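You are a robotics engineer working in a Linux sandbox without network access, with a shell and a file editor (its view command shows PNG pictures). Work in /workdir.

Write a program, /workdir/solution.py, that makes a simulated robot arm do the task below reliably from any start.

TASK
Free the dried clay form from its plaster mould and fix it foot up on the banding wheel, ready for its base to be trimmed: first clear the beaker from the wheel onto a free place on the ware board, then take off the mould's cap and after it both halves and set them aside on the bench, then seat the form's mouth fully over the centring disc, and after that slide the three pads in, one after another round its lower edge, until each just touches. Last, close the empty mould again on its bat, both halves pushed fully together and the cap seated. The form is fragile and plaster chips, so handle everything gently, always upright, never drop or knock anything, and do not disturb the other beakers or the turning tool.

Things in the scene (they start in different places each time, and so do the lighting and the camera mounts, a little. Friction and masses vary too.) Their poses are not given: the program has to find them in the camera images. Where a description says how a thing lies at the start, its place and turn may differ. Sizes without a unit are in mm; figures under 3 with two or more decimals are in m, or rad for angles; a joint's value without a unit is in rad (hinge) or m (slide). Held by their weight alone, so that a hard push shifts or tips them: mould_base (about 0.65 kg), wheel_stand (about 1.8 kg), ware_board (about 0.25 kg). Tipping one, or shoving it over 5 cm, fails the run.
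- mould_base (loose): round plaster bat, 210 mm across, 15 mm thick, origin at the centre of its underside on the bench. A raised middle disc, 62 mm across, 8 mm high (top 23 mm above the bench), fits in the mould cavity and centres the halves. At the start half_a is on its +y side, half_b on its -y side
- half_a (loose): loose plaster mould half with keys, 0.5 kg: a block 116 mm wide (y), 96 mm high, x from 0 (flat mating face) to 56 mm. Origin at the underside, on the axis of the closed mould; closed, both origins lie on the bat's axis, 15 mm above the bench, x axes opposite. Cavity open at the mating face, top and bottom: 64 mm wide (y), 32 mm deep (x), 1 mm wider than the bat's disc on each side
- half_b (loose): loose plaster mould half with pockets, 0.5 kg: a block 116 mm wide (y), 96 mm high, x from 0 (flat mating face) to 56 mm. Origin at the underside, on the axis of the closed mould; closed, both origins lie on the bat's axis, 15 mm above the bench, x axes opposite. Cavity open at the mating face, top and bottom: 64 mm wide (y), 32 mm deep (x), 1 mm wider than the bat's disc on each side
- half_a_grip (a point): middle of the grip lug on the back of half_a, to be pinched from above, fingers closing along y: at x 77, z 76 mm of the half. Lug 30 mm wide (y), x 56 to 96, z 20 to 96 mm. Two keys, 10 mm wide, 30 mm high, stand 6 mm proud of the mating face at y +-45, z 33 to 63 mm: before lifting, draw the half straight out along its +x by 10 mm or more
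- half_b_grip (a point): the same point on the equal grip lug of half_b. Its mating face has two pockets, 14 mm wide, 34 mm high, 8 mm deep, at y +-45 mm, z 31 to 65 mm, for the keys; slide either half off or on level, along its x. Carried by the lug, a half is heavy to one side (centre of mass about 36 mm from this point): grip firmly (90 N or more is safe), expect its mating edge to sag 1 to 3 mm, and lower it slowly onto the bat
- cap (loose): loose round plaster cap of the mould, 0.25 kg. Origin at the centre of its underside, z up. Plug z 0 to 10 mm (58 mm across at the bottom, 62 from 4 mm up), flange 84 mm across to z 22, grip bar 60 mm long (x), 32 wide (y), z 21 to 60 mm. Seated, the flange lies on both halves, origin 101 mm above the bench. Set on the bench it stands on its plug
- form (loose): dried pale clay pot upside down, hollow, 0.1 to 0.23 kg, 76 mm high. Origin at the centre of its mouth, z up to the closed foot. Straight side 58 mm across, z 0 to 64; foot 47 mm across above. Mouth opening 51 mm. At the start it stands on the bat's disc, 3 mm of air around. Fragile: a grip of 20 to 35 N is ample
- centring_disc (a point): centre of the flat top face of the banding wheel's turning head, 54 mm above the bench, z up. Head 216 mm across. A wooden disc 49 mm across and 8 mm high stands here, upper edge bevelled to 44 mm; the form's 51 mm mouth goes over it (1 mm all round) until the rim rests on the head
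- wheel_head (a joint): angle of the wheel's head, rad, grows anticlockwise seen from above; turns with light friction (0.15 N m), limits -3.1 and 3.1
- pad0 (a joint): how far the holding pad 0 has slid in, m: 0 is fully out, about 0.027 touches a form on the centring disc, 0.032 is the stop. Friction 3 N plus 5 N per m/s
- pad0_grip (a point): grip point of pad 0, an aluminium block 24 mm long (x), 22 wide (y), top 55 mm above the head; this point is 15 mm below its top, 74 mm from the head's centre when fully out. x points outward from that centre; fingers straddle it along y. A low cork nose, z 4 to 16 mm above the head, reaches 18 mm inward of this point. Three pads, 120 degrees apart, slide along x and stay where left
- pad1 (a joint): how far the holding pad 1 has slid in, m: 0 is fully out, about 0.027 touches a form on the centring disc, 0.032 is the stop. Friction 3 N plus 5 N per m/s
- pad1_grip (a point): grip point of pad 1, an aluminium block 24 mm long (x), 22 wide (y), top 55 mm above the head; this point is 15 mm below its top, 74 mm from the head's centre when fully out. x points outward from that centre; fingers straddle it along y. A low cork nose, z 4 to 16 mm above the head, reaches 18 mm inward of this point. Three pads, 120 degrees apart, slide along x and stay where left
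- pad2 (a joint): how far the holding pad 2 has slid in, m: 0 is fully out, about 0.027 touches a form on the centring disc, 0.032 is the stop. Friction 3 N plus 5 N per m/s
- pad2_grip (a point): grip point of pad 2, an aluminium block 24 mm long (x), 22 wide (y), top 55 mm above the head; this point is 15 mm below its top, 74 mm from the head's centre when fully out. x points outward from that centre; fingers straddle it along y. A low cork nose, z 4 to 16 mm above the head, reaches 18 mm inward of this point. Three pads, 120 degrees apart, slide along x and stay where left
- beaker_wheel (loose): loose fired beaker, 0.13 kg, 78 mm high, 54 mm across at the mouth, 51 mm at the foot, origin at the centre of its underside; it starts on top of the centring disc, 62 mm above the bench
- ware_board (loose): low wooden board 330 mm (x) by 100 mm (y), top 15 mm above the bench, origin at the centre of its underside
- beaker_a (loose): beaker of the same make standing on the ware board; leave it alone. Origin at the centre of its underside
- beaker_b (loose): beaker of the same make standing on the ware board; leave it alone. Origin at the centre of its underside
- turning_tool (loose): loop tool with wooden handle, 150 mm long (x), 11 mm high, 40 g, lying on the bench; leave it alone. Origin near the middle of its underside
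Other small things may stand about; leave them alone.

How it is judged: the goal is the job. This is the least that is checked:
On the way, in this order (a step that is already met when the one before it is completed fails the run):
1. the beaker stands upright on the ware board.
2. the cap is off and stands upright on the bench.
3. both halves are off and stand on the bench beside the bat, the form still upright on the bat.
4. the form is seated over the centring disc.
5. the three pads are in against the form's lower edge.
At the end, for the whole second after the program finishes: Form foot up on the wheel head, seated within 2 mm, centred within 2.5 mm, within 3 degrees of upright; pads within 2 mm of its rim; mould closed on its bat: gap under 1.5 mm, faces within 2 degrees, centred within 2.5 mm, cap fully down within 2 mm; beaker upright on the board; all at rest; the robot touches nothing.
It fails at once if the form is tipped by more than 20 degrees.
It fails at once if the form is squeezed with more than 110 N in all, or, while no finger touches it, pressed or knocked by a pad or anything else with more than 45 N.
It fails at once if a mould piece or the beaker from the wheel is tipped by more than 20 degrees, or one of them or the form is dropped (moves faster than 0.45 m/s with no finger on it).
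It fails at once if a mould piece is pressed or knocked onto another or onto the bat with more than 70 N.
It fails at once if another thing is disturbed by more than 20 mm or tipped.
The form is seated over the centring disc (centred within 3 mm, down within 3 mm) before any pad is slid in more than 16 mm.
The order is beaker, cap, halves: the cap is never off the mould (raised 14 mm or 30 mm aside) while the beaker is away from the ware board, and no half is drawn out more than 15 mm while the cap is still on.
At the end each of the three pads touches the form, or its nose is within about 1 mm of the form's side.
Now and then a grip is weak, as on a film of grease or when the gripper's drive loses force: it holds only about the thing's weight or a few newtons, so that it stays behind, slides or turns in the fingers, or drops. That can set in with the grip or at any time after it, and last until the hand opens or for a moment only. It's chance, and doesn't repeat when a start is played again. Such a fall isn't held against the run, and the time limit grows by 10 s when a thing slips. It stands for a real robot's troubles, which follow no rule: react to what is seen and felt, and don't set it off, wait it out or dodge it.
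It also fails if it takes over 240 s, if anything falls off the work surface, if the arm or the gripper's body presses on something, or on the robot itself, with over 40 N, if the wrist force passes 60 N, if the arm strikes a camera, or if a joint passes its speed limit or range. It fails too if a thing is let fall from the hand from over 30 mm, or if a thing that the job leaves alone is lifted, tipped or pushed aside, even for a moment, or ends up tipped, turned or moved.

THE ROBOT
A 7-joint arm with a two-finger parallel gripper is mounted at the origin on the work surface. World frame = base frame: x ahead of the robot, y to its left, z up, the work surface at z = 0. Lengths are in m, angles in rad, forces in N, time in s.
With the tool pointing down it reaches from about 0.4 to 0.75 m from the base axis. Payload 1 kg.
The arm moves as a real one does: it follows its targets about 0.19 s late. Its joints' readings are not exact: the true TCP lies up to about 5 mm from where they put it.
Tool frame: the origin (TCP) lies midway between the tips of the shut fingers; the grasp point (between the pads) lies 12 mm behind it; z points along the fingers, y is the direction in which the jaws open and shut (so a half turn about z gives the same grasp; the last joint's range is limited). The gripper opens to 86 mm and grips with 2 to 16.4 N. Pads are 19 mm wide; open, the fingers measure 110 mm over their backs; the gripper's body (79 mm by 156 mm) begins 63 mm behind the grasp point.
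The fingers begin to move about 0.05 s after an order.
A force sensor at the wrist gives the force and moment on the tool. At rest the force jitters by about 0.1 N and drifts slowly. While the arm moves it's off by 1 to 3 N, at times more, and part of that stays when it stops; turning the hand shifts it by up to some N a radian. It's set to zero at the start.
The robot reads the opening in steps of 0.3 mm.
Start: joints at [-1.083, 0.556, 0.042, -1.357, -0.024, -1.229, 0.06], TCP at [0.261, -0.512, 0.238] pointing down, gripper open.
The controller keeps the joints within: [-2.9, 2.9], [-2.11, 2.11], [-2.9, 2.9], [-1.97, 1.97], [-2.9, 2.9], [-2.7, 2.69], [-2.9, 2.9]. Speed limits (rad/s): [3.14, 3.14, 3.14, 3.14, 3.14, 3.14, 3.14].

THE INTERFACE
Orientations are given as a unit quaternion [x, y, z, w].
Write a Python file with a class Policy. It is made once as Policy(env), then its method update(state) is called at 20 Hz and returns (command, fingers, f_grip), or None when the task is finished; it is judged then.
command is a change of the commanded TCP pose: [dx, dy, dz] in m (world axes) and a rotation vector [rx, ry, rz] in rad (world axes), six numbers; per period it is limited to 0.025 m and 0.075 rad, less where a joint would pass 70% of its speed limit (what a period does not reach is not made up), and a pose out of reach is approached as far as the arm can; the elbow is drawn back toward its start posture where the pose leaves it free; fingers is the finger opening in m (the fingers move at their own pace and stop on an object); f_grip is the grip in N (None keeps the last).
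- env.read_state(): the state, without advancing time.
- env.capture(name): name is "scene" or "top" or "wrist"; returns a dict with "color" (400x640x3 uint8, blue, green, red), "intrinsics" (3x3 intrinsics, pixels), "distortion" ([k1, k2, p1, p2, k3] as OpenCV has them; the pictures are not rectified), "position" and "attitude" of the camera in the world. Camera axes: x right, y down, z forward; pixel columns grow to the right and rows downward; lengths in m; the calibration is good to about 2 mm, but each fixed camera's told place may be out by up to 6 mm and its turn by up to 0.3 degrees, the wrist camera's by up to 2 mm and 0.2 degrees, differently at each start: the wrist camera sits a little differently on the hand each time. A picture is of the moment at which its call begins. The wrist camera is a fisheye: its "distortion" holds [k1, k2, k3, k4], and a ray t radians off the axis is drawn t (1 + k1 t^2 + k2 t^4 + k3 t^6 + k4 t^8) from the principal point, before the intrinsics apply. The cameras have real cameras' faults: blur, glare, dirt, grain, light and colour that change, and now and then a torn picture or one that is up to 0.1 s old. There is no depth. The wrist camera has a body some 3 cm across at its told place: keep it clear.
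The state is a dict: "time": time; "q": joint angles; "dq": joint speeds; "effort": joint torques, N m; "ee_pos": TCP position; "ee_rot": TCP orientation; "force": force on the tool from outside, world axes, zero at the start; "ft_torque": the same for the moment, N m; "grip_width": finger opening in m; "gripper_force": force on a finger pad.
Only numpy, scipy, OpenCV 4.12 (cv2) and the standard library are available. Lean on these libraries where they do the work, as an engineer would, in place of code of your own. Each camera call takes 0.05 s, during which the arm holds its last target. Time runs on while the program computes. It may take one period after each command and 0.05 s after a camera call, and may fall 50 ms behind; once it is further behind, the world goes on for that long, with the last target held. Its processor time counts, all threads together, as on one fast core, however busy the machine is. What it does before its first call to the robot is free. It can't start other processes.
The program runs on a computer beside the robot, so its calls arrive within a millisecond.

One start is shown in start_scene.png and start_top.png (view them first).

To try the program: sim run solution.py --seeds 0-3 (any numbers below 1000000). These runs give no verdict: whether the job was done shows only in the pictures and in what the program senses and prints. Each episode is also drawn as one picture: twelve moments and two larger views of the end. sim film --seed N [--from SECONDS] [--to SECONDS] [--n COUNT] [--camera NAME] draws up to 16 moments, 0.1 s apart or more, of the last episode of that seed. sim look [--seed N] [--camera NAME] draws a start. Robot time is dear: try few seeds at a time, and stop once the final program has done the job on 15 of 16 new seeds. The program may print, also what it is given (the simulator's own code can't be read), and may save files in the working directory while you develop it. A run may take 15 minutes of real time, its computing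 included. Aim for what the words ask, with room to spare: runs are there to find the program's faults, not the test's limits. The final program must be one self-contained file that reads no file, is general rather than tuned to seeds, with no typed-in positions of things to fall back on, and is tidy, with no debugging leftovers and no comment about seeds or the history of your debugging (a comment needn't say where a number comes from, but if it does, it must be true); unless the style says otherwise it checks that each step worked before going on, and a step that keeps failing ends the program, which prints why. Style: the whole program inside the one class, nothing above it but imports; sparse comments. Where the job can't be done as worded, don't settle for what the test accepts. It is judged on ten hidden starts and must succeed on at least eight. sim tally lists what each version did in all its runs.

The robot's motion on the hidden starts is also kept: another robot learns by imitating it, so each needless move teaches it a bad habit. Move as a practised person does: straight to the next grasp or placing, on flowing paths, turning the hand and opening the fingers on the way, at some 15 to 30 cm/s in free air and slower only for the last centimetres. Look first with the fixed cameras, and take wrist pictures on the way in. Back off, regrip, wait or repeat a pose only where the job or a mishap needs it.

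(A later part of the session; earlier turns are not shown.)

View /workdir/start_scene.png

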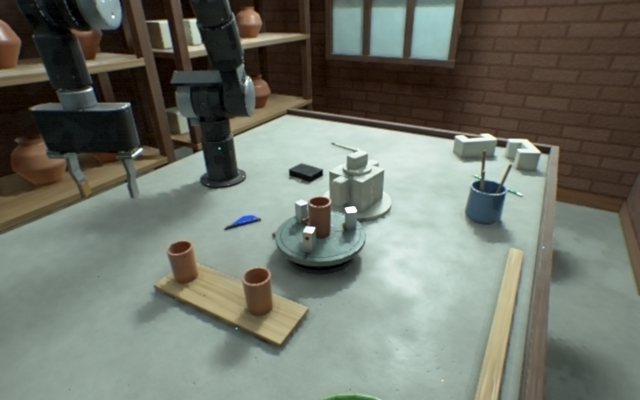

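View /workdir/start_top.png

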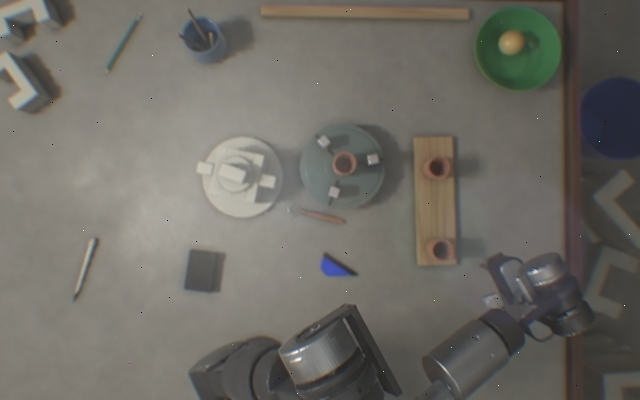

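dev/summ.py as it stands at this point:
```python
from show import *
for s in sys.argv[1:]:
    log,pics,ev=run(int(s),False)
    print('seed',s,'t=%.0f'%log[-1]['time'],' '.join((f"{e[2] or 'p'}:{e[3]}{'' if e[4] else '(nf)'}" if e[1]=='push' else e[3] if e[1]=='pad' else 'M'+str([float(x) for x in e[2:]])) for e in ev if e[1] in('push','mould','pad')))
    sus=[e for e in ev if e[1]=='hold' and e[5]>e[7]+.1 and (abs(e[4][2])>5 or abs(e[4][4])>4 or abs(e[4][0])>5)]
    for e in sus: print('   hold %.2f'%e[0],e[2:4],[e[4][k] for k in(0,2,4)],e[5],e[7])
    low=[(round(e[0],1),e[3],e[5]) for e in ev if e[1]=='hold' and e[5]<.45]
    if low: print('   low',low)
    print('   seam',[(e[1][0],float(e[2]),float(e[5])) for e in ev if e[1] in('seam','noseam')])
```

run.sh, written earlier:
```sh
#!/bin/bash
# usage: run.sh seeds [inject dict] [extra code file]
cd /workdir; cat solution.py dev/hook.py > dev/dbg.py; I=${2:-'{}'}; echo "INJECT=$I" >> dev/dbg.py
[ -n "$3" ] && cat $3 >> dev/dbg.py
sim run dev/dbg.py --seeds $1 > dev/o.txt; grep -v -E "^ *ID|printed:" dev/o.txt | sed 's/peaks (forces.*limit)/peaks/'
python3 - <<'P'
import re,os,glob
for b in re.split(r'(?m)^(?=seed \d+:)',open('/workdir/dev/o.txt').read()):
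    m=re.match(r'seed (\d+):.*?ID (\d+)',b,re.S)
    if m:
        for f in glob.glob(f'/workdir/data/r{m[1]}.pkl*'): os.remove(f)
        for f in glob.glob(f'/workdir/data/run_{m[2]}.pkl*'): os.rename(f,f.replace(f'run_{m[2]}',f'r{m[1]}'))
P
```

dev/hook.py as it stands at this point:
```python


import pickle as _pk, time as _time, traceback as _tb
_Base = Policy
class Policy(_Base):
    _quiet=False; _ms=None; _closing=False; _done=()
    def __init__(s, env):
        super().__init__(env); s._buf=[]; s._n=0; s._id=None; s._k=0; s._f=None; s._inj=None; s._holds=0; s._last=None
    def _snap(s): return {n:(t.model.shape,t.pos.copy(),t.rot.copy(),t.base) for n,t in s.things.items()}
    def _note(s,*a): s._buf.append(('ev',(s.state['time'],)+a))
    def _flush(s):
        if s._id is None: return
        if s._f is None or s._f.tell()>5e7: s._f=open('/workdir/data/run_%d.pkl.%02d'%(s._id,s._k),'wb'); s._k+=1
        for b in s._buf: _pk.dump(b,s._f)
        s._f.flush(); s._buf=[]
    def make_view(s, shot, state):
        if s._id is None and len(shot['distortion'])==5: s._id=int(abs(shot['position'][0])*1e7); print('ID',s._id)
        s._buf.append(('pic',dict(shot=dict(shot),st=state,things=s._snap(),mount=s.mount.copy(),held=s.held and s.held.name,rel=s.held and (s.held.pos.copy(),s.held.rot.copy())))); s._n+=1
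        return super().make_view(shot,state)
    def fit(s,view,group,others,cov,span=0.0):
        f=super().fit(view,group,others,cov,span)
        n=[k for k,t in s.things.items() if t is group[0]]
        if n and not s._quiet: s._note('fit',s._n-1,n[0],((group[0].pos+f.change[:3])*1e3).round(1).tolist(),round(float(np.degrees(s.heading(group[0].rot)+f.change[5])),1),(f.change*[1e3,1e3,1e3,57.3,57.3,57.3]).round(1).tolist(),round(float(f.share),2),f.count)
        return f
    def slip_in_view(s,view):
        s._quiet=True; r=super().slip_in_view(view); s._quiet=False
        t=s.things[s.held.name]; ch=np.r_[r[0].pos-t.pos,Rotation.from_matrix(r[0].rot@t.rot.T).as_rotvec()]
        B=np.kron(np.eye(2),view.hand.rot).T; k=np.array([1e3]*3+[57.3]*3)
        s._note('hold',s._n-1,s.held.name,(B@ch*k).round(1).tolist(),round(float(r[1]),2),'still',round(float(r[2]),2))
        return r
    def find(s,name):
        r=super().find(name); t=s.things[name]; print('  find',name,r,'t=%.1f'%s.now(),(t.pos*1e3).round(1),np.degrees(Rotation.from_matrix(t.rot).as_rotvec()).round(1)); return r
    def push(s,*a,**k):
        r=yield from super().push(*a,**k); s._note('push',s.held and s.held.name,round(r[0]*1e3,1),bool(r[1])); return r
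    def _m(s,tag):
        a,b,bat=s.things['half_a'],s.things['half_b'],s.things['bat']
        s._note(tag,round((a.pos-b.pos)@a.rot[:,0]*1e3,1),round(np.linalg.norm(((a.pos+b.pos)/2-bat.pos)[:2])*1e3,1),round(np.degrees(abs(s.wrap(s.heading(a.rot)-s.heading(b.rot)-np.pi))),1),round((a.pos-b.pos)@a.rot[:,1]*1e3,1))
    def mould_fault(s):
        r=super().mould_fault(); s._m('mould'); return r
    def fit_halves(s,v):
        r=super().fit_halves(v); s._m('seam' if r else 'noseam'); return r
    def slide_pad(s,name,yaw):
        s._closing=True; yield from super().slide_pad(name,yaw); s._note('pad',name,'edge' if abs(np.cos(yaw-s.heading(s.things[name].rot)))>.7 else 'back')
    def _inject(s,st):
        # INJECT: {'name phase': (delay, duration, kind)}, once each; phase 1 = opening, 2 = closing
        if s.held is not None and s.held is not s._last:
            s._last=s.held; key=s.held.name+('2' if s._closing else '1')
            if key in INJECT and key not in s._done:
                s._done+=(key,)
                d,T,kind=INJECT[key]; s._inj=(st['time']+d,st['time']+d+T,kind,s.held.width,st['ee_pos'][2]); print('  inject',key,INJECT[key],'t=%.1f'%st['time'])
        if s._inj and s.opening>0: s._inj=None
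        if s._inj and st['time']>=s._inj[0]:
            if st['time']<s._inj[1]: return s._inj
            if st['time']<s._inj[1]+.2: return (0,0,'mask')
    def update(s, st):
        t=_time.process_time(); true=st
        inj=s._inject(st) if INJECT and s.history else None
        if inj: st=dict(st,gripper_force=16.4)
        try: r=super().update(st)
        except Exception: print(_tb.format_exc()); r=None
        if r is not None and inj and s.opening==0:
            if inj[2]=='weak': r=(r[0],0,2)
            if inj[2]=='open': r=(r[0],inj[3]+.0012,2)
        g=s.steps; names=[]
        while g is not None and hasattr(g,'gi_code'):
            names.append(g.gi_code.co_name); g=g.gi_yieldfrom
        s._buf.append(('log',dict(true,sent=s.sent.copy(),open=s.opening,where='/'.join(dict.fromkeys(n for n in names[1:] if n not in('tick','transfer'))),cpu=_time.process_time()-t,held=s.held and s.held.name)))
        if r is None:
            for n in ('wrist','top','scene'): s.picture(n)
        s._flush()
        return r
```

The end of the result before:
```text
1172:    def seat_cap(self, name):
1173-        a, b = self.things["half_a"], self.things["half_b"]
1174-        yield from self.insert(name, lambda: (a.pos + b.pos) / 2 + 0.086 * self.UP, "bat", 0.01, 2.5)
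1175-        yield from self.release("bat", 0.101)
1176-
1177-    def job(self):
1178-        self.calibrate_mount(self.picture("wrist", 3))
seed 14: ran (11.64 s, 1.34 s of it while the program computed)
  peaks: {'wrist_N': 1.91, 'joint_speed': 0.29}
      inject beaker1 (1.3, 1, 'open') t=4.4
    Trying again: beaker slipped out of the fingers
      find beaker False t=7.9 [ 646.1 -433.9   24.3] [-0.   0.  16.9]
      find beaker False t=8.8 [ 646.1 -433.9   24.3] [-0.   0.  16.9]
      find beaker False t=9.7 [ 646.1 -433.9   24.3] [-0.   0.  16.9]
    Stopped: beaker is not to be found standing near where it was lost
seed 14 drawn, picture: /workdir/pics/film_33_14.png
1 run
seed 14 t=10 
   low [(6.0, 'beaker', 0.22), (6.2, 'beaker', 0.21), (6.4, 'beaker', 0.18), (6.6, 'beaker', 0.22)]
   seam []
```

```bash
cd /workdir; sim film --seed 14 --from 5.4 --to 7.0 --n 12 --camera scene; cd dev; export OPENBLAS_NUM_THREADS=1; python3 show.py 14 log 5.4 6.9; python3 show.py 14 hold; ls -t ../pics | head -2
```

```text
picture: /workdir/pics/part_3_14.png
5.41 travel [ 572.1 -201.7  178.2] [ 13.7 -46.6   2.1] F [-1.3  1.0 -0.8] T [10.4 11.0  0.7] w53.9 g16.4
5.46 travel [ 576.9 -210.2  183.0] [ 12.5 -49.7  -2.7] F [ 0.3  0.4 -0.6] T [ 5.0 -5.3  0.4] w53.9 g16.4
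5.51 travel [ 579.9 -220.0  185.1] [ 13.2 -52.0  -4.8] F [-0.0  1.1 -1.1] T [ 3.1 -1.2  0.4] w53.9 g16.4
5.56 travel [ 582.0 -230.6  185.6] [ 16.8 -59.9  -7.0] F [ 0.5  0.0 -1.5] T [2.7 4.9 1.1] w53.9 g16.4
5.61 travel [ 585.0 -241.6  185.9] [ 19.5 -67.4 -10.8] F [ 0.3 -0.5 -1.9] T [0.5 3.3 1.0] w53.9 g16.4
5.71 travel [ 593.7 -265.3  186.1] [ 14.7 -56.1 -14.3] F [ 1.4  0.1 -1.1] T [ -1.9 -12.5   0.3] w53.9 g16.4
5.76 travel [ 595.7 -276.9  185.1] [ 16.5 -56.7 -17.2] F [-0.5  0.8 -1.0] T [-3.4  5.6  1.2] w54.5 g2.0
5.81 travel [ 599.4 -288.3  184.4] [ 16.5 -57.2 -21.0] F [-0.7  0.4 -0.7] T [ 2.8  4.9 -0.5] w54.8 g0.7
5.86 travel [ 604.3 -300.2  182.6] [ 15.2 -56.9 -24.2] F [-0.1  0.5 -0.1] T [ 2.6 -1.4  1.4] w55.1 g0.0
5.91 travel [ 608.2 -312.6  180.0] [ 14.7 -55.7 -26.9] F [-0.4  1.0 -0.6] T [2.7 0.2 0.1] w55.1 g0.0
5.96 travel [ 611.9 -325.3  176.6] [ 15.8 -58.7 -32.3] F [-0.8  0.8  0.0] T [0.7 0.7 0.3] w55.1 g0.0
6.01 travel [ 615.4 -337.6  172.5] [ 16.7 -60.5 -37.4] F [-0.7 -0.1  0.5] T [-0.5  0.1 -0.4] w55.1 g0.0
6.11 travel [ 623.7 -361.6  162.3] [ 11.0 -45.0 -33.4] F [ 1.2 -0.1 -0.4] T [ -6.1 -11.0   0.2] w55.1 g0.0
6.16 travel [ 624.7 -371.4  156.2] [ 13.3 -46.1 -36.7] F [-1.2  0.7 -1.1] T [ 2.5 11.7  1.2] w55.1 g0.0
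6.21 travel [ 628.5 -381.5  151.3] [ 13.2 -44.6 -41.4] F [ 1.0  0.3 -0.0] T [-0.5 -2.1 -0.1] w55.1 g0.0
6.31 travel [ 635.7 -400.2  139.0] [  7.9 -30.1 -35.3] F [ 0.7 -0.3 -0.2] T [ -4.9 -10.5   0.5] w55.1 g0.0
6.36 travel [ 636.1 -407.5  131.7] [  9.0 -26.7 -36.4] F [-1.6  0.4 -0.8] T [ 2.5  7.9 -0.2] w55.1 g0.0
6.41 travel [ 638.7 -415.0  126.0] [  6.8 -20.0 -38.2] F [ 0.4 -0.1  0.1] T [-2.7 -0.9 -0.8] w55.1 g0.0
6.51 travel [ 643.4 -425.8  112.9] [  2.3  -9.3 -29.5] F [ 0.9 -0.5 -0.2] T [-2.8 -3.5  1.0] w55.1 g0.0
6.56 travel [ 643.8 -428.7  106.0] [  1.9  -6.4 -27.8] F [-0.0  0.1 -0.9] T [-0.2  0.6 -0.8] w55.1 g0.0
6.61 travel [ 644.5 -431.2  100.7] [  1.4  -4.6 -26.6] F [ 0.5 -0.2  0.2] T [-2.3 -1.7  0.6] w55.1 g0.0
6.71 travel [ 645.5 -433.0   90.4] [  0.5  -3.2 -18.0] F [ 0.3  0.7 -0.1] T [-1.2 -3.2  0.0] w55.1 g0.0
6.76 travel [ 645.6 -433.0   85.3] [  0.5  -3.5 -13.5] F [ 0.0  0.7 -0.6] T [2.0 2.2 0.5] w55.1 g0.0
6.81 push [ 646.0 -433.4   81.4] [  0.3  -5.2 -11.2] F [ 0.1  0.1 -1.1] T [ 1.5  0.0 -0.9] w51.1 g0.0
6.86 pause [ 646.2 -434.0   78.4] [0.0 0.0 0.0] F [-0.1 -0.1 -0.6] T [ 2.3 -0.4 -0.8] w43.7 g0.0
4.41 8 beaker [-0.3, 0.0, 0.7, -0.0, 0.3, -0.0] 0.68 still 0.66
4.61 9 beaker [-0.7, 0.1, 1.0, -0.1, 0.1, -0.0] 0.7 still 0.64
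4.81 10 beaker [-0.7, 0.2, 0.7, -0.1, -0.1, -0.0] 0.7 still 0.66
5.01 11 beaker [-0.4, 0.1, 0.7, 0.0, 0.2, -0.0] 0.67 still 0.65
5.21 12 beaker [1.3, -0.2, 0.4, 0.1, 1.3, -0.0] 0.72 still 0.67
5.61 13 beaker [-1.2, 0.0, 1.0, 0.0, -0.3, -0.0] 0.73 still 0.7
6.01 14 beaker [-1.7, -0.0, -0.8, -0.0, -1.6, 0.0] 0.22 still 0.19
6.21 15 beaker [0.3, -0.4, -0.3, -0.3, 0.8, 0.0] 0.21 still 0.19
6.41 16 beaker [-0.9, -0.2, -2.7, -0.1, -1.5, 0.0] 0.18 still 0.15
6.61 17 beaker [2.5, -0.3, 0.3, -0.2, 1.3, 0.0] 0.22 still 0.19
part_3_14.png
film_33_14.png
```

View /workdir/pics/part_3_14.png

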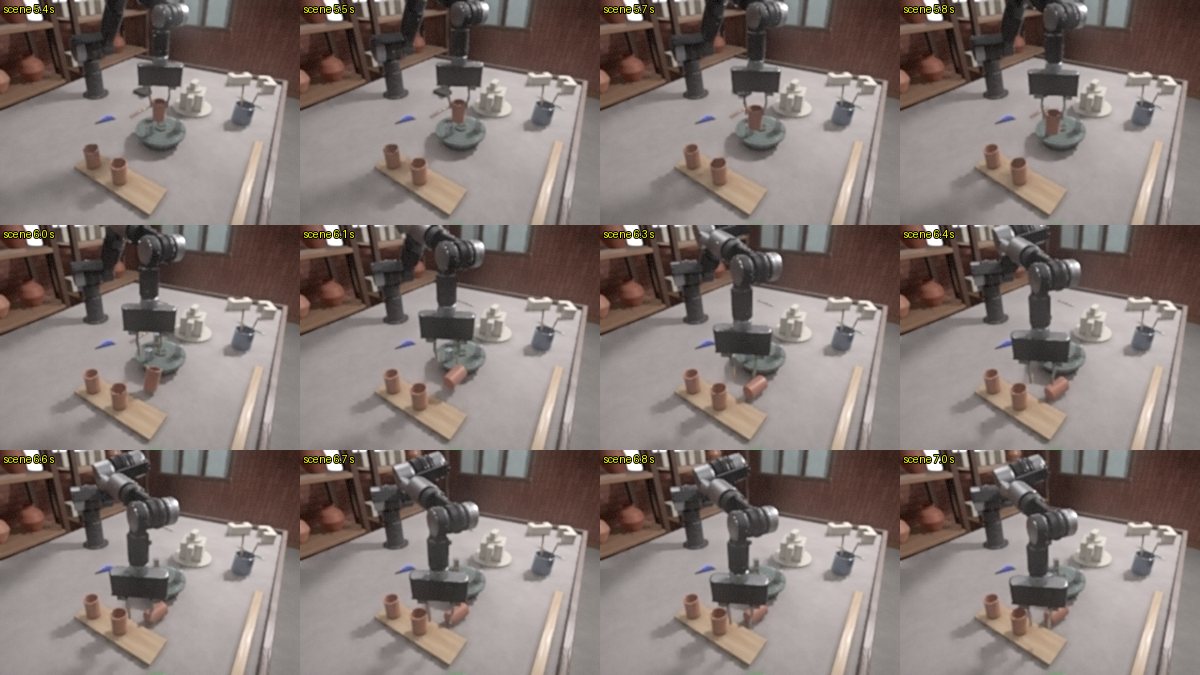

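```bash
cd /workdir; dev/run.sh 14 '{"beaker1":(1.3,0.12,"open"),"half_a1":(1.4,9,"weak"),"form1":(1.2,0.12,"open"),"half_a2":(1.1,9,"weak"),"cap1":(1.7,0.3,"open")}'; cd dev; OPENBLAS_NUM_THREADS=1 python3 summ.py 14
```

```text
seed 14: ran (10.81 s, 1.26 s of it while the program computed)
  peaks: {'wrist_N': 4.25, 'joint_speed': 0.28}
      inject beaker1 (1.3, 0.12, 'open') t=4.3
    Trying again: beaker slipped out of the fingers
      find beaker False t=7.0 [ 615.8 -337.8  118.4] [-0.4 -0.4 16.8]
      find beaker False t=7.8 [ 615.8 -337.8  118.4] [-0.4 -0.4 16.8]
      find beaker False t=8.8 [ 615.8 -337.8  118.4] [-0.4 -0.4 16.8]
    Stopped: beaker is not to be found standing near where it was lost
seed 14 drawn, picture: /workdir/pics/film_34_14.png
1 run
seed 14 t=9 
   seam []
```

```bash
cd /workdir; python3 - <<'E'
h=open('dev/hook.py').read()
h=h.replace("t=_time.process_time(); true=st","t=_time.process_time(); true=st; n0=s._n")
h=h.replace("        g=s.steps; names=[]","""            if inj[2]=='tick' and s._n>n0: r=(r[0],inj[3]+.0006,2); s._inj=(0,st['time'],'x'); print('  tick',st['time'])
        g=s.steps; names=[]""")
open('dev/hook.py','w').write(h)
E
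dev/run.sh 14 '{"beaker1":(1.2,1,"tick"),"half_a1":(1.4,9,"weak"),"form1":(1.2,1,"tick"),"half_a2":(1.1,9,"weak"),"cap1":(1.7,0.15,"open")}'; cd dev; OPENBLAS_NUM_THREADS=1 python3 summ.py 14
```

```text
seed 14: ran (85.12 s, 1.72 s of it while the program computed)
  peaks: {'wrist_N': 10.98, 'joint_speed': 0.34}
      inject beaker1 (1.2, 1, 'tick') t=4.4
      tick 5.6083
      inject cap1 (1.7, 0.15, 'open') t=11.5
    Trying again: cap slipped out of the fingers
      find cap True t=14.7 [329.9 278.5  -2. ] [ 0.   0.  94.8]
      inject half_a1 (1.4, 9, 'weak') t=23.6
    Trying again: half_a is slipping
      find half_a True t=29.1 [557.2 272.8  -2. ] [  0.   -0.  100.7]
      inject form1 (1.2, 1, 'tick') t=37.6
      tick 39.1583
    Trying again: pad2 did not come to touch the form
      inject half_a2 (1.1, 9, 'weak') t=64.7
    Trying again: the hand met something on its way
      find half_a True t=68.9 [556.9 283.8  -2. ] [  0.   -0.  100.3]
seed 14 drawn, picture: /workdir/pics/film_35_14.png
1 run
seed 14 t=84 beaker:2.3 cap:-0.4 half_a:-0.4(nf) half_b:0.3 form:1.3 p:-4.1(nf) p:-1.7 edge p:1.1 back p:1.9 back half_b:-0.2 p:-1.1(nf) half_a:12.2 half_a:0.2 p:-0.9 M[0.5, 1.4, 0.9, 0.5] cap:-1.1 M[1.8, 1.1, 1.5, 0.7]
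   hold 25.19 (67, 'half_a') [-3.5, 9.5, -3.7] 0.66 0.09
   seam [('s', 25.6, -0.3), ('s', 25.6, -0.2), ('s', 26.2, -0.8), ('s', 25.4, -0.8), ('s', 17.1, 0.6), ('s', 11.3, 0.9), ('s', 8.1, -0.3), ('s', 0.5, 0.5), ('s', 1.8, 0.7)]
```

```bash
cd /workdir/dev; export OPENBLAS_NUM_THREADS=1; python3 show.py 14 phase | awk '$1>37 || /cpu/' | head -60; python3 show.py 14 log 42.8 48.5; python3 show.py 14 hold 64 67
```

```text
37.11 pick None [574.4 154.8  62.8] -80 [ 0.2 -0.0 -0.9] 81.9
37.16 pick/settle None [574.0 154.8  60.3] -80 [ 0.3 -0.1 -0.3] 81.9
37.26 pick None [574.3 155.0  58.3] -80 [-0.1  0.1  0.0] 73.0
37.51 seat_form/insert/lower/travel form [574.5 155.2  58.2] -80 [0.0 0.0 0.3] 57.0
40.21 seat_form/insert/lower/push form [ 565.1 -165.3  110.0] -80 [-0.3 -0.1 -2.2] 57.0
41.26 seat_form/release/pause None [ 563.3 -165.8   91.7] -80 [-0.8  1.0  2.6] 57.0
41.46 slide_pad/travel None [ 563.1 -166.0   91.1] -80 [-0.4  0.3 -0.2] 74.8
42.96 slide_pad/push None [ 540.5 -268.2   96.2] -103 [-0.1  0.0 -0.6] 0.6
44.86 slide_pad/pause None [ 549.5 -228.9   89.2] -103 [-1.2 -4.6 -3.4] 0.6
45.01 slide_pad/travel None [ 549.5 -227.3   89.1] -103 [-1.5 -3.3 -2.0] 0.6
45.96 slide_pad/settle None [ 544.4 -265.3   99.7] -103 [0.6 0.4 0.1] 0.6
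46.01 slide_pad/push None [ 543.6 -264.6   96.0] -103 [-0.1  0.4 -0.2] 0.6
47.76 slide_pad/pause None [ 550.3 -227.6   89.3] -103 [-0.0 -2.0 -1.0] 0.6
47.91 slide_pad/travel None [ 550.3 -227.6   89.3] -103 [-0.4 -2.9 -0.7] 0.6
49.41 slide_pad/settle None [492.5 -92.1  97.5] -133 [ 0.4  0.7 -0.4] 0.6
49.46 slide_pad/push None [491.5 -91.9  94.5] -133 [-0.1  0.3 -0.6] 0.6
50.86 slide_pad/pause None [ 515.6 -114.6   89.3] -133 [-5.4  2.9  0.5] 0.6
51.01 slide_pad/travel None [ 515.7 -114.6   89.2] -133 [-5.4  3.2  4.8] 0.6
52.76 slide_pad/push None [ 662.1 -127.9   96.8] -73 [-0.3  0.0 -0.5] 0.6
54.06 slide_pad/pause None [ 629.4 -141.1   89.6] -73 [ 4.6  3.4 -1.4] 0.3
54.21 close_mould/pick/travel None [ 629.0 -141.3   90.0] -73 [ 3.3  1.4 -3.9] 0.6
55.86 close_mould/pick None [693.9 -45.8  47.4] -80 [ 0.3  0.5 -1.2] 53.9
55.91 close_mould/pick/settle None [694.1 -45.8  44.9] -80 [ 0.4  0.2 -0.3] 53.9
56.06 close_mould/pick None [694.2 -45.8  41.9] -80 [-0.1  0.2 -0.3] 43.1
56.31 close_mould/close_half/free_half half_b [694.0 -46.1  41.8] -80 [-0.8  0.0  0.0] 29.9
57.01 close_mould/close_half/lower/travel half_b [691.7 -45.7  42.2] -80 [ 0.1  0.0 -3.5] 29.9
58.46 close_mould/close_half/lower/push half_b [600.5  53.1  66.7] -80 [-0.2  1.2 -5.0] 29.9
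59.16 close_mould/close_half/release/pause None [591.0  56.8  56.6] -80 [-0.4  0.3 -1.1] 29.9
59.36 close_mould/close_half/push None [592.5  55.7  56.8] -80 [-0.0 -0.3  0.1] 32.6
61.61 close_mould/close_half/pause None [584.0  91.1  57.0] -80 [ 1.3 -3.7  0.4] 33.0
61.81 close_mould/pick/travel None [583.0  92.8  56.5] -80 [-0.4  0.1  0.0] 47.7
64.16 close_mould/pick None [544.0 345.5  46.5] -79 [ 0.1  0.4 -0.5] 53.9
64.21 close_mould/pick/settle None [543.4 345.5  43.6] -79 [-0.4 -0.0 -0.4] 53.9
64.36 close_mould/pick None [544.5 344.5  41.2] -79 [ 0.1 -0.1 -0.3] 43.1
64.61 close_mould/close_half/free_half half_a [544.5 344.4  41.1] -79 [-0.5  0.0  0.4] 29.9
65.01 close_mould/close_half/lower/travel half_a [544.1 344.0  41.1] -79 [ 0.6  0.3 -3.2] 29.9
66.01 close_mould/recover/put_back/glide half_a [552.8 308.1  69.3] -79 [0.7 3.7 5.0] 30.2
66.81 close_mould/recover/put_back/pause half_a [542.8 349.0  60.0] -79 [ 0.2 -0.5 -3.6] 29.9
67.06 close_mould/recover/put_back/push half_a [541.6 355.4  58.8] -79 [-0.1 -0.6 -3.3] 29.9
67.56 close_mould/recover/pause None [543.1 358.6  53.0] -79 [-1.8  0.5  1.5] 30.2
68.16 close_mould/recover/travel None [541.2 356.8  51.4] -79 [-0.2  0.1  0.0] 57.0
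68.71 close_mould/recover/settle None [541.9 355.7  93.9] -79 [ 0.1 -0.3  0.3] 57.9
68.91 close_mould/pick/travel None [542.1 355.8 106.1] -80 [-0.2 -0.1  0.0] 57.9
71.22 close_mould/pick None [543.2 354.6  41.2] -80 [-0.1 -0.3 -0.1] 53.9
71.57 close_mould/close_half/free_half half_a [543.4 354.7  40.4] -80 [0.2 0.1 0.1] 29.9
72.02 close_mould/close_half/lower/travel half_a [542.0 353.8  40.6] -80 [ 0.3  0.2 -3.6] 29.9
73.32 close_mould/close_half/lower/push half_a [556.2 257.2  62.5] -80 [ 0.3 -1.0 -5.7] 29.9
74.02 close_mould/close_half/release/pause None [555.9 252.1  55.4] -80 [-0.7 -0.9 -2.8] 29.9
74.22 close_mould/close_half/push None [556.7 251.7  54.9] -80 [-0.0 -0.4  0.1] 32.6
76.77 close_mould/close_half/pause None [562.0 218.2  55.1] -80 [-1.2  5.6  2.6] 33.0
76.97 pick/travel None [559.7 217.8  54.0] -80 [-1.2  1.5 -1.2] 47.7
78.77 pick None [387.6 281.0  41.3] -87 [ 0.3 -0.4 -0.3] 56.1
78.82 pick/settle None [386.5 279.4  36.6] -87 [ 0.7 -0.5 -0.9] 56.1
79.12 pick None [385.6 277.4  28.4] -87 [-0.0  0.1 -0.1] 44.0
79.37 seat_cap/insert/lower/travel cap [385.2 275.9  28.6] -87 [-0.3  0.3 -2.8] 32.0
81.52 seat_cap/insert/lower/push cap [574.3 155.0 154.1] -87 [-0.1  0.1 -2.9] 32.0
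82.77 seat_cap/release/pause None [573.9 154.0 129.6] -87 [-0.6  0.3  2.6] 32.0
82.97 travel None [574.3 154.0 129.6] -87 [ 0.2  0.1 -0.1] 49.9
83.62  None [574.6 154.1 188.2] -87 [ 0.3 -0.6  0.2] 53.9
cpu [0.06, 0.06, 0.061, 0.062, 0.063, 0.068, 0.076, 0.08, 0.227, 0.27, 1.307, 1.466]
42.86 travel [ 543.0 -267.8  104.5] [ -3.5  -0.0 -15.4] F [ 0.5 -0.8 -0.5] T [ 1.2 -3.1 -0.3] w0.6 g0.0
42.91 travel [ 541.4 -267.7   99.7] [ -2.0  -0.1 -10.6] F [ 0.0  0.1 -1.4] T [ 1.5  2.2 -0.0] w0.6 g0.0
42.96 push [ 540.5 -268.2   96.2] [-1.4  3.0 -9.0] F [-0.1  0.0 -0.6] T [0.0 1.2 0.5] w0.6 g0.0
43.01 push [ 540.0 -268.6   93.8] [ 0.0  5.9 -6.5] F [-0.2 -0.0 -0.2] T [0.1 1.2 1.2] w0.6 g0.0
43.06 push [ 539.5 -268.9   92.1] [ 1.3  8.5 -4.9] F [-0.2 -0.1 -0.7] T [ 0.1 -0.8 -0.7] w0.6 g0.0
43.11 push [ 538.9 -268.7   90.8] [ 2.7 10.7 -2.8] F [-0.3 -0.0 -0.1] T [-2.5  1.7  0.6] w0.6 g0.0
43.16 push [ 538.7 -267.6   89.7] [ 3.8 11.9 -1.0] F [-0.4  0.5 -0.3] T [0.5 0.9 0.5] w0.6 g0.0
43.21 push [ 538.7 -266.4   88.8] [ 4.5 13.1  0.4] F [-0.2 -0.7 -0.2] T [-1.7  1.1  0.2] w0.6 g0.0
43.26 push [ 539.0 -264.7   88.2] [ 4.8 13.8  1.3] F [-0.2 -0.5 -0.1] T [-1.4  2.0 -1.0] w0.6 g0.0
43.31 push [ 539.8 -262.1   87.7] [ 4.6 13.7  2.1] F [-0.6  0.1 -0.2] T [-0.7  0.5  0.2] w0.6 g0.0
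43.36 push [ 540.8 -258.9   87.1] [ 4.0 13.0  3.0] F [-0.3  0.2 -0.3] T [ 0.3 -0.1 -0.3] w0.6 g0.0
43.41 push [ 541.6 -255.6   86.6] [ 3.7 12.1  3.9] F [ 0.4  0.1 -0.7] T [0.3 1.1 0.1] w0.6 g0.0
43.46 push [ 541.8 -254.6   86.5] [ 4.0 13.6  4.1] F [-1.0 -3.2 -0.2] T [-56.2  16.7   0.5] w0.6 g1.6
43.51 push [ 542.0 -253.8   86.6] [ 4.4 14.8  4.0] F [ 0.1 -3.5 -2.1] T [-63.1  -1.0   0.5] w0.6 g1.6
43.56 push [ 542.3 -251.7   86.7] [ 4.5 14.2  3.7] F [ 0.4 -3.8 -2.6] T [-68.3  -7.1   0.1] w0.6 g1.7
43.61 push [ 542.9 -248.1   87.3] [ 4.2 11.4  2.8] F [ 0.2 -3.3 -2.8] T [-66.8   1.3   0.2] w0.6 g1.7
43.66 push [ 543.8 -244.1   87.8] [3.5 8.0 1.9] F [-0.1 -3.1 -3.2] T [-58.9   9.4  -0.4] w0.6 g1.7
43.71 push [ 544.5 -240.9   88.2] [2.9 5.3 1.3] F [-0.6 -2.6 -3.2] T [-55.3  13.5  -0.6] w0.6 g1.6
43.76 push [ 545.0 -239.0   88.6] [2.5 3.7 0.7] F [-0.9 -2.5 -2.8] T [-53.4  20.3  -1.2] w0.6 g1.6
43.81 push [ 545.3 -237.8   88.8] [2.3 3.0 0.4] F [-1.4 -2.6 -2.8] T [-52.5  24.3   0.3] w0.6 g1.5
43.86 push [ 545.5 -237.1   88.9] [2.1 2.6 0.3] F [-1.3 -2.5 -2.9] T [-51.9  29.6  -0.1] w0.6 g1.5
43.91 push [ 545.7 -236.4   88.9] [2.0 2.4 0.3] F [-1.7 -2.6 -2.7] T [-51.6  34.6   0.5] w0.6 g1.5
43.96 push [ 545.8 -235.8   88.9] [2.0 2.1 0.3] F [-2.2 -2.5 -2.7] T [-49.4  39.5  -0.0] w0.6 g1.5
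44.01 push [ 546.0 -235.3   88.9] [1.9 2.0 0.3] F [-2.5 -2.4 -2.1] T [-47.5  43.9   1.1] w0.6 g1.5
44.06 push [ 546.1 -234.8   88.9] [1.9 1.9 0.3] F [-2.8 -2.4 -2.1] T [-46.5  48.6   1.5] w0.6 g1.5
44.11 push [ 546.2 -234.4   88.9] [1.8 1.9 0.3] F [-3.0 -2.4 -1.7] T [-46.6  52.1   1.3] w0.6 g1.5
44.16 push [ 546.4 -234.0   88.9] [1.7 1.9 0.2] F [-2.9 -2.3 -1.6] T [-44.7  54.3   1.1] w0.6 g1.5
44.21 push [ 546.7 -233.6   89.0] [1.4 1.9 0.0] F [-3.0 -2.2 -1.8] T [-44.7  56.6   2.1] w0.6 g1.5
44.26 push [ 546.9 -233.3   89.1] [ 1.2  2.1 -0.0] F [-3.2 -2.7 -1.7] T [-51.5  58.1   2.5] w0.6 g1.7
44.31 push [ 547.0 -233.1   89.1] [ 1.1  2.3 -0.0] F [-3.4 -2.6 -1.7] T [-50.6  59.6   2.6] w0.6 g1.7
44.36 push [ 547.1 -232.9   89.1] [ 1.1  2.4 -0.1] F [-3.4 -2.6 -1.6] T [-52.9  60.3   3.5] w0.6 g1.7
44.41 push [ 547.2 -232.5   89.1] [ 1.0  2.4 -0.1] F [-3.4 -2.8 -1.9] T [-56.6  63.7   3.7] w0.6 g1.9
44.46 push [ 547.3 -232.1   89.1] [ 1.0  2.4 -0.1] F [-3.3 -2.7 -1.6] T [-61.0  66.8   2.9] w0.6 g2.1
44.51 push [ 547.4 -232.0   89.1] [ 1.0  2.8 -0.1] F [-3.6 -3.5 -1.7] T [-68.7  65.6   2.8] w0.6 g2.2
44.56 push [ 547.7 -231.8   89.1] [ 0.6  3.0 -0.1] F [-3.1 -3.5 -2.4] T [-68.5  59.5   3.7] w0.6 g2.1
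44.61 push [ 548.2 -231.5   89.1] [ 0.0  3.1 -0.2] F [-2.9 -3.7 -2.6] T [-76.5  53.4   5.1] w0.6 g2.3
44.66 push [ 548.7 -231.0   89.1] [-0.6  3.0 -0.2] F [-2.3 -4.3 -2.7] T [-79.9  44.6   5.6] w0.6 g2.4
44.71 push [ 549.1 -230.5   89.2] [-1.1  2.9 -0.2] F [-2.0 -4.4 -2.8] T [-85.1  36.6   4.0] w0.6 g2.4
44.76 push [ 549.3 -230.0   89.2] [-1.3  2.8 -0.2] F [-1.7 -4.4 -3.2] T [-88.5  31.2   3.5] w0.6 g2.5
44.81 push [ 549.4 -229.5   89.2] [-1.3  2.7 -0.2] F [-1.5 -4.7 -3.3] T [-90.0  24.6   3.6] w0.6 g2.5
44.86 pause [ 549.5 -228.9   89.2] [-2.5 -6.0 -0.1] F [-1.2 -4.6 -3.4] T [-91.2  17.4   4.0] w0.6 g2.5
44.91 pause [ 549.5 -228.2   89.2] [-2.5 -6.6 -0.1] F [-1.1 -4.5 -3.4] T [-91.9  14.1   1.9] w0.6 g2.4
44.96 pause [ 549.5 -227.6   89.2] [-2.5 -7.3 -0.1] F [-1.5 -3.8 -2.9] T [-82.6  20.0   2.5] w0.6 g2.3
45.01 travel [ 549.5 -227.3   89.1] [-2.6 -7.5  2.6] F [-1.5 -3.3 -2.0] T [-74.5  27.4   3.4] w0.6 g2.2
45.06 travel [ 549.5 -227.4   89.1] [-2.6 -7.5  9.6] F [-0.8 -1.4 -1.3] T [-37.2  14.6   0.8] w0.6 g1.0
45.16 travel [ 549.2 -227.3   89.2] [-2.3 -7.5 15.3] F [ 0.6  0.1 -0.1] T [-10.0  -6.3   1.1] w0.6 g0.2
45.21 travel [ 547.7 -227.1   89.6] [-0.8 -8.1 24.1] F [-0.1  0.5 -0.7] T [ 2.0  2.0 -0.7] w0.6 g0.0
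45.26 travel [ 546.3 -227.7   91.6] [ -0.2 -11.4  29.5] F [-0.7  0.7 -1.2] T [2.6 3.2 0.5] w0.6 g0.0
45.36 travel [ 547.0 -231.4  102.5] [ -1.8 -12.2  20.5] F [-0.3  0.1  0.3] T [-0.3  1.9  1.0] w0.6 g0.0
45.41 travel [ 547.9 -233.0  108.4] [ -4.2 -18.5  11.7] F [ 0.4 -0.2  0.7] T [-0.2 -1.5  0.5] w0.6 g0.0
45.46 travel [ 547.9 -234.3  113.2] [ -5.6 -24.6   1.3] F [ 0.2  0.6 -0.2] T [ 3.7 -0.3  0.3] w0.6 g0.0
45.56 travel [ 547.2 -242.0  119.3] [ -5.6 -20.6  -9.0] F [0.7 0.6 0.6] T [ 2.0 -2.6 -0.7] w0.6 g0.0
45.61 travel [ 545.4 -247.3  119.7] [ -4.2 -17.9 -15.9] F [-0.4 -0.2 -0.2] T [-0.5  1.5  1.0] w0.6 g0.0
45.66 travel [ 543.8 -252.0  119.7] [ -2.5 -13.0 -22.0] F [-0.5  0.1 -0.4] T [0.9 3.2 0.5] w0.6 g0.0
45.76 travel [ 543.1 -260.8  116.0] [ -1.8  -4.0 -21.7] F [ 1.1 -0.2  1.1] T [-3.7 -3.9  1.1] w0.6 g0.0
45.81 travel [ 541.5 -263.0  111.0] [ -0.1  -1.8 -20.4] F [-0.6  0.4  0.2] T [-0.1  7.0 -0.2] w0.6 g0.0
45.86 travel [ 542.0 -264.7  106.8] [ -0.5   0.1 -17.6] F [ 0.2  0.3 -0.2] T [-2.0  4.0  0.4] w0.6 g0.0
45.96 settle [ 544.4 -265.3   99.7] [ -2.6   1.0 -10.4] F [0.6 0.4 0.1] T [-0.1 -1.7  0.3] w0.6 g0.0
46.01 push [ 543.6 -264.6   96.0] [-2.3  3.0 -8.5] F [-0.1  0.4 -0.2] T [1.9 1.1 0.4] w0.6 g0.0
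46.06 push [ 542.9 -264.4   93.3] [-0.6  5.1 -5.8] F [-0.5  0.5 -0.2] T [ 0.7  1.0 -0.6] w0.6 g0.0
46.11 push [ 542.7 -264.5   91.7] [ 0.2  7.6 -3.9] F [ 0.1  0.4 -0.1] T [0.1 0.4 0.2] w0.6 g0.0
46.16 push [ 542.3 -264.3   90.6] [ 1.4  9.8 -2.1] F [ 0.2 -0.0  0.4] T [-0.4  0.2  1.3] w0.6 g0.0
46.21 push [ 541.7 -263.9   89.6] [ 3.1 11.8 -0.5] F [ 0.0 -0.1  0.0] T [-0.7  0.6 -0.7] w0.6 g0.0
46.26 push [ 541.3 -262.9   89.0] [ 4.4 13.1  0.5] F [-0.3 -0.3 -0.1] T [-1.5  3.3  0.2] w0.6 g0.0
46.31 push [ 541.8 -260.7   88.6] [ 4.4 13.4  1.1] F [-0.3  0.0 -0.4] T [-1.6  1.6  0.4] w0.6 g0.0
46.36 push [ 542.8 -257.7   88.2] [ 3.8 12.8  1.7] F [ 0.0 -0.2 -0.2] T [ 1.5  0.5 -0.2] w0.6 g0.0
46.41 push [ 543.8 -254.5   87.9] [ 3.3 12.0  2.3] F [ 0.1  0.4 -0.2] T [2.2 0.7 0.6] w0.6 g0.0
46.46 push [ 544.6 -251.5   87.5] [ 2.9 11.6  2.9] F [ 0.1 -0.3  0.0] T [ 0.7 -0.2  0.8] w0.6 g0.0
46.51 push [ 545.1 -248.8   87.1] [ 3.1 11.2  3.6] F [-0.3  0.4 -0.1] T [1.2 1.1 0.5] w0.6 g0.0
46.56 push [ 545.4 -246.1   86.5] [ 3.5 10.6  4.4] F [ 0.0  0.3 -0.5] T [-0.2  0.4  1.9] w0.6 g0.0
46.61 push [ 545.6 -243.4   86.3] [3.8 9.3 4.8] F [ 0.1  0.4 -0.5] T [0.5 0.2 0.7] w0.6 g0.0
46.66 push [ 546.2 -240.9   87.0] [3.5 7.7 3.7] F [ 0.1 -0.1 -0.3] T [ 1.7  1.8 -1.0] w0.6 g0.0
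46.71 push [ 547.4 -238.7   88.1] [2.0 6.2 1.9] F [ 0.0 -0.1  0.2] T [ 1.8 -0.6 -0.3] w0.6 g0.0
46.76 push [ 548.5 -236.7   89.1] [0.7 4.7 0.3] F [-0.2 -0.3  0.1] T [ 2.3 -1.8  0.0] w0.6 g0.0
46.81 push [ 549.1 -235.2   89.7] [ 0.1  3.6 -0.6] F [0.3 0.3 0.2] T [ 3.0 -0.1 -0.3] w0.6 g0.0
46.86 push [ 549.2 -234.2   89.7] [ 0.1  3.0 -0.7] F [ 0.1  0.3 -0.3] T [-0.2  0.6  0.3] w0.6 g0.0
46.91 push [ 549.0 -233.5   89.5] [ 0.5  2.7 -0.4] F [ 0.1  0.4 -0.4] T [2.0 0.7 0.7] w0.6 g0.0
46.96 push [ 548.9 -232.8   89.3] [0.9 2.3 0.1] F [ 0.0  0.1 -0.2] T [2.0 1.1 0.7] w0.6 g0.0
47.01 push [ 549.0 -232.1   89.0] [0.9 2.0 0.4] F [-0.1  0.0 -0.5] T [ 0.1 -0.0  0.0] w0.6 g0.0
47.06 push [ 549.2 -231.4   89.0] [0.8 1.7 0.5] F [-0.2  0.2 -0.6] T [0.1 1.6 0.9] w0.6 g0.0
47.11 push [ 549.5 -231.0   89.1] [0.5 1.7 0.4] F [-0.2  0.2 -0.2] T [ 1.2 -0.1 -0.7] w0.6 g0.0
47.16 push [ 549.7 -230.7   89.2] [0.3 1.8 0.2] F [-0.3 -0.1 -0.3] T [0.0 0.7 0.0] w0.6 g0.0
47.21 push [ 549.8 -230.4   89.3] [ 0.3  2.0 -0.1] F [-0.1  0.0 -0.1] T [2.1 0.7 0.6] w0.6 g0.0
47.26 push [ 549.9 -230.1   89.4] [ 0.3  2.0 -0.1] F [ 0.0 -0.1 -0.1] T [ 0.1  0.5 -0.0] w0.6 g0.0
47.31 push [ 549.9 -229.6   89.4] [ 0.3  1.9 -0.1] F [ 0.2 -0.1 -0.1] T [0.4 1.2 0.4] w0.6 g0.0
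47.36 push [ 550.0 -229.1   89.3] [ 0.4  1.8 -0.1] F [-0.1  0.0  0.0] T [ 0.8  0.8 -1.1] w0.6 g0.0
47.41 push [ 550.1 -228.7   89.3] [0.4 1.8 0.0] F [ 0.1 -0.2 -0.1] T [ 1.0  1.2 -0.2] w0.6 g0.0
47.46 push [ 550.1 -228.3   89.3] [0.5 1.7 0.0] F [ 0.2  0.0 -0.2] T [ 0.5  0.4 -0.4] w0.6 g0.0
47.51 push [ 550.2 -227.9   89.3] [0.4 1.8 0.1] F [0.2 0.1 0.0] T [ 1.4 -0.1 -0.5] w0.6 g0.0
47.56 push [ 550.3 -227.6   89.3] [0.4 1.9 0.0] F [ 0.0 -0.5 -0.1] T [-6.3  2.6  1.0] w0.6 g0.2
47.61 push [ 550.3 -227.6   89.3] [0.6 2.3 0.0] F [-0.0 -0.8 -0.3] T [-11.0   2.0  -0.3] w0.6 g0.3
47.66 push [ 550.3 -227.6   89.3] [ 0.7  2.6 -0.0] F [ 0.0 -1.0 -0.4] T [-16.5   1.8  -0.8] w0.6 g0.5
47.71 push [ 550.3 -227.6   89.3] [ 0.7  3.0 -0.0] F [ 0.0 -1.5 -0.7] T [-27.6   2.1   0.5] w0.6 g0.8
47.76 pause [ 550.3 -227.6   89.3] [-1.0 -4.3 -0.0] F [-0.0 -2.0 -1.0] T [-37.3   3.5   1.4] w0.6 g1.0
47.81 pause [ 550.3 -227.6   89.3] [-1.0 -4.3 -0.0] F [ 0.0 -2.6 -1.1] T [-46.2   3.3   1.1] w0.6 g1.3
47.86 pause [ 550.3 -227.6   89.3] [-1.0 -4.3 -0.0] F [-0.1 -2.8 -1.0] T [-52.2   6.7   2.1] w0.6 g1.4
47.91 travel [ 550.3 -227.6   89.3] [-1.0 -4.3  1.3] F [-0.4 -2.9 -0.7] T [-50.7   8.5   1.6] w0.6 g1.4
47.96 travel [ 550.3 -227.6   89.3] [-1.0 -4.3  4.8] F [-0.2 -1.7 -0.0] T [-30.7   5.3   0.6] w0.6 g0.9
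48.01 travel [ 550.3 -227.6   89.3] [-1.0 -4.3 10.2] F [-0.2 -0.8  0.3] T [-14.1   5.4   1.5] w0.6 g0.5
48.06 travel [ 550.3 -227.6   89.3] [-1.0 -4.3 16.8] F [ 0.7 -1.0 -0.6] T [-20.0  -9.3   0.3] w0.6 g0.5
48.11 travel [ 549.1 -227.3   89.8] [-0.1 -3.9 23.6] F [ 0.6 -0.8 -1.0] T [-13.1  -8.7   0.8] w0.6 g0.3
48.16 travel [ 546.9 -226.9   92.0] [ 0.9 -1.4 29.2] F [-0.9  0.6 -1.2] T [ 3.7  7.9 -0.7] w0.6 g0.0
48.21 travel [ 547.2 -227.4   96.5] [-1.4  4.0 32.3] F [ 0.3  0.0 -0.5] T [0.9 1.0 1.1] w0.6 g0.0
48.26 travel [ 548.0 -228.3  102.9] [-5.1 11.7 32.7] F [ 0.3  0.1 -0.6] T [-3.2 -1.3 -0.9] w0.6 g0.0
48.31 travel [ 548.2 -228.3  110.1] [-8.7 19.9 31.2] F [ 1.1  0.6 -0.4] T [-1.1 -1.3 -0.1] w0.6 g0.0
48.36 travel [ 547.3 -227.5  117.3] [-11.9  28.5  28.0] F [ 0.6 -0.4 -0.8] T [-4.5 -0.3  0.6] w0.6 g0.0
48.41 travel [ 546.6 -224.7  125.0] [-15.5  36.1  22.2] F [-0.7 -0.7 -1.3] T [-5.1  6.9  0.5] w0.6 g0.0
48.46 travel [ 547.2 -219.8  133.1] [-20.8  42.3  14.2] F [ 1.1 -1.0  0.3] T [-6.0 -6.7  0.7] w0.6 g0.0
65.06 143 half_a [-0.3, 0.4, -0.3, -0.4, -0.3, -0.2] 0.65 still 0.58
65.26 144 half_a [-0.3, 0.4, -0.4, -0.3, -0.4, -0.3] 0.68 still 0.62
65.46 145 half_a [-0.2, 0.4, -0.4, -0.3, -0.3, -0.3] 0.67 still 0.62
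65.66 146 half_a [-0.1, 0.4, -0.4, -0.3, -0.3, -0.2] 0.7 still 0.65
65.86 147 half_a [-2.2, 0.1, 2.9, -0.3, -2.3, -0.4] 0.62 still 0.25
```

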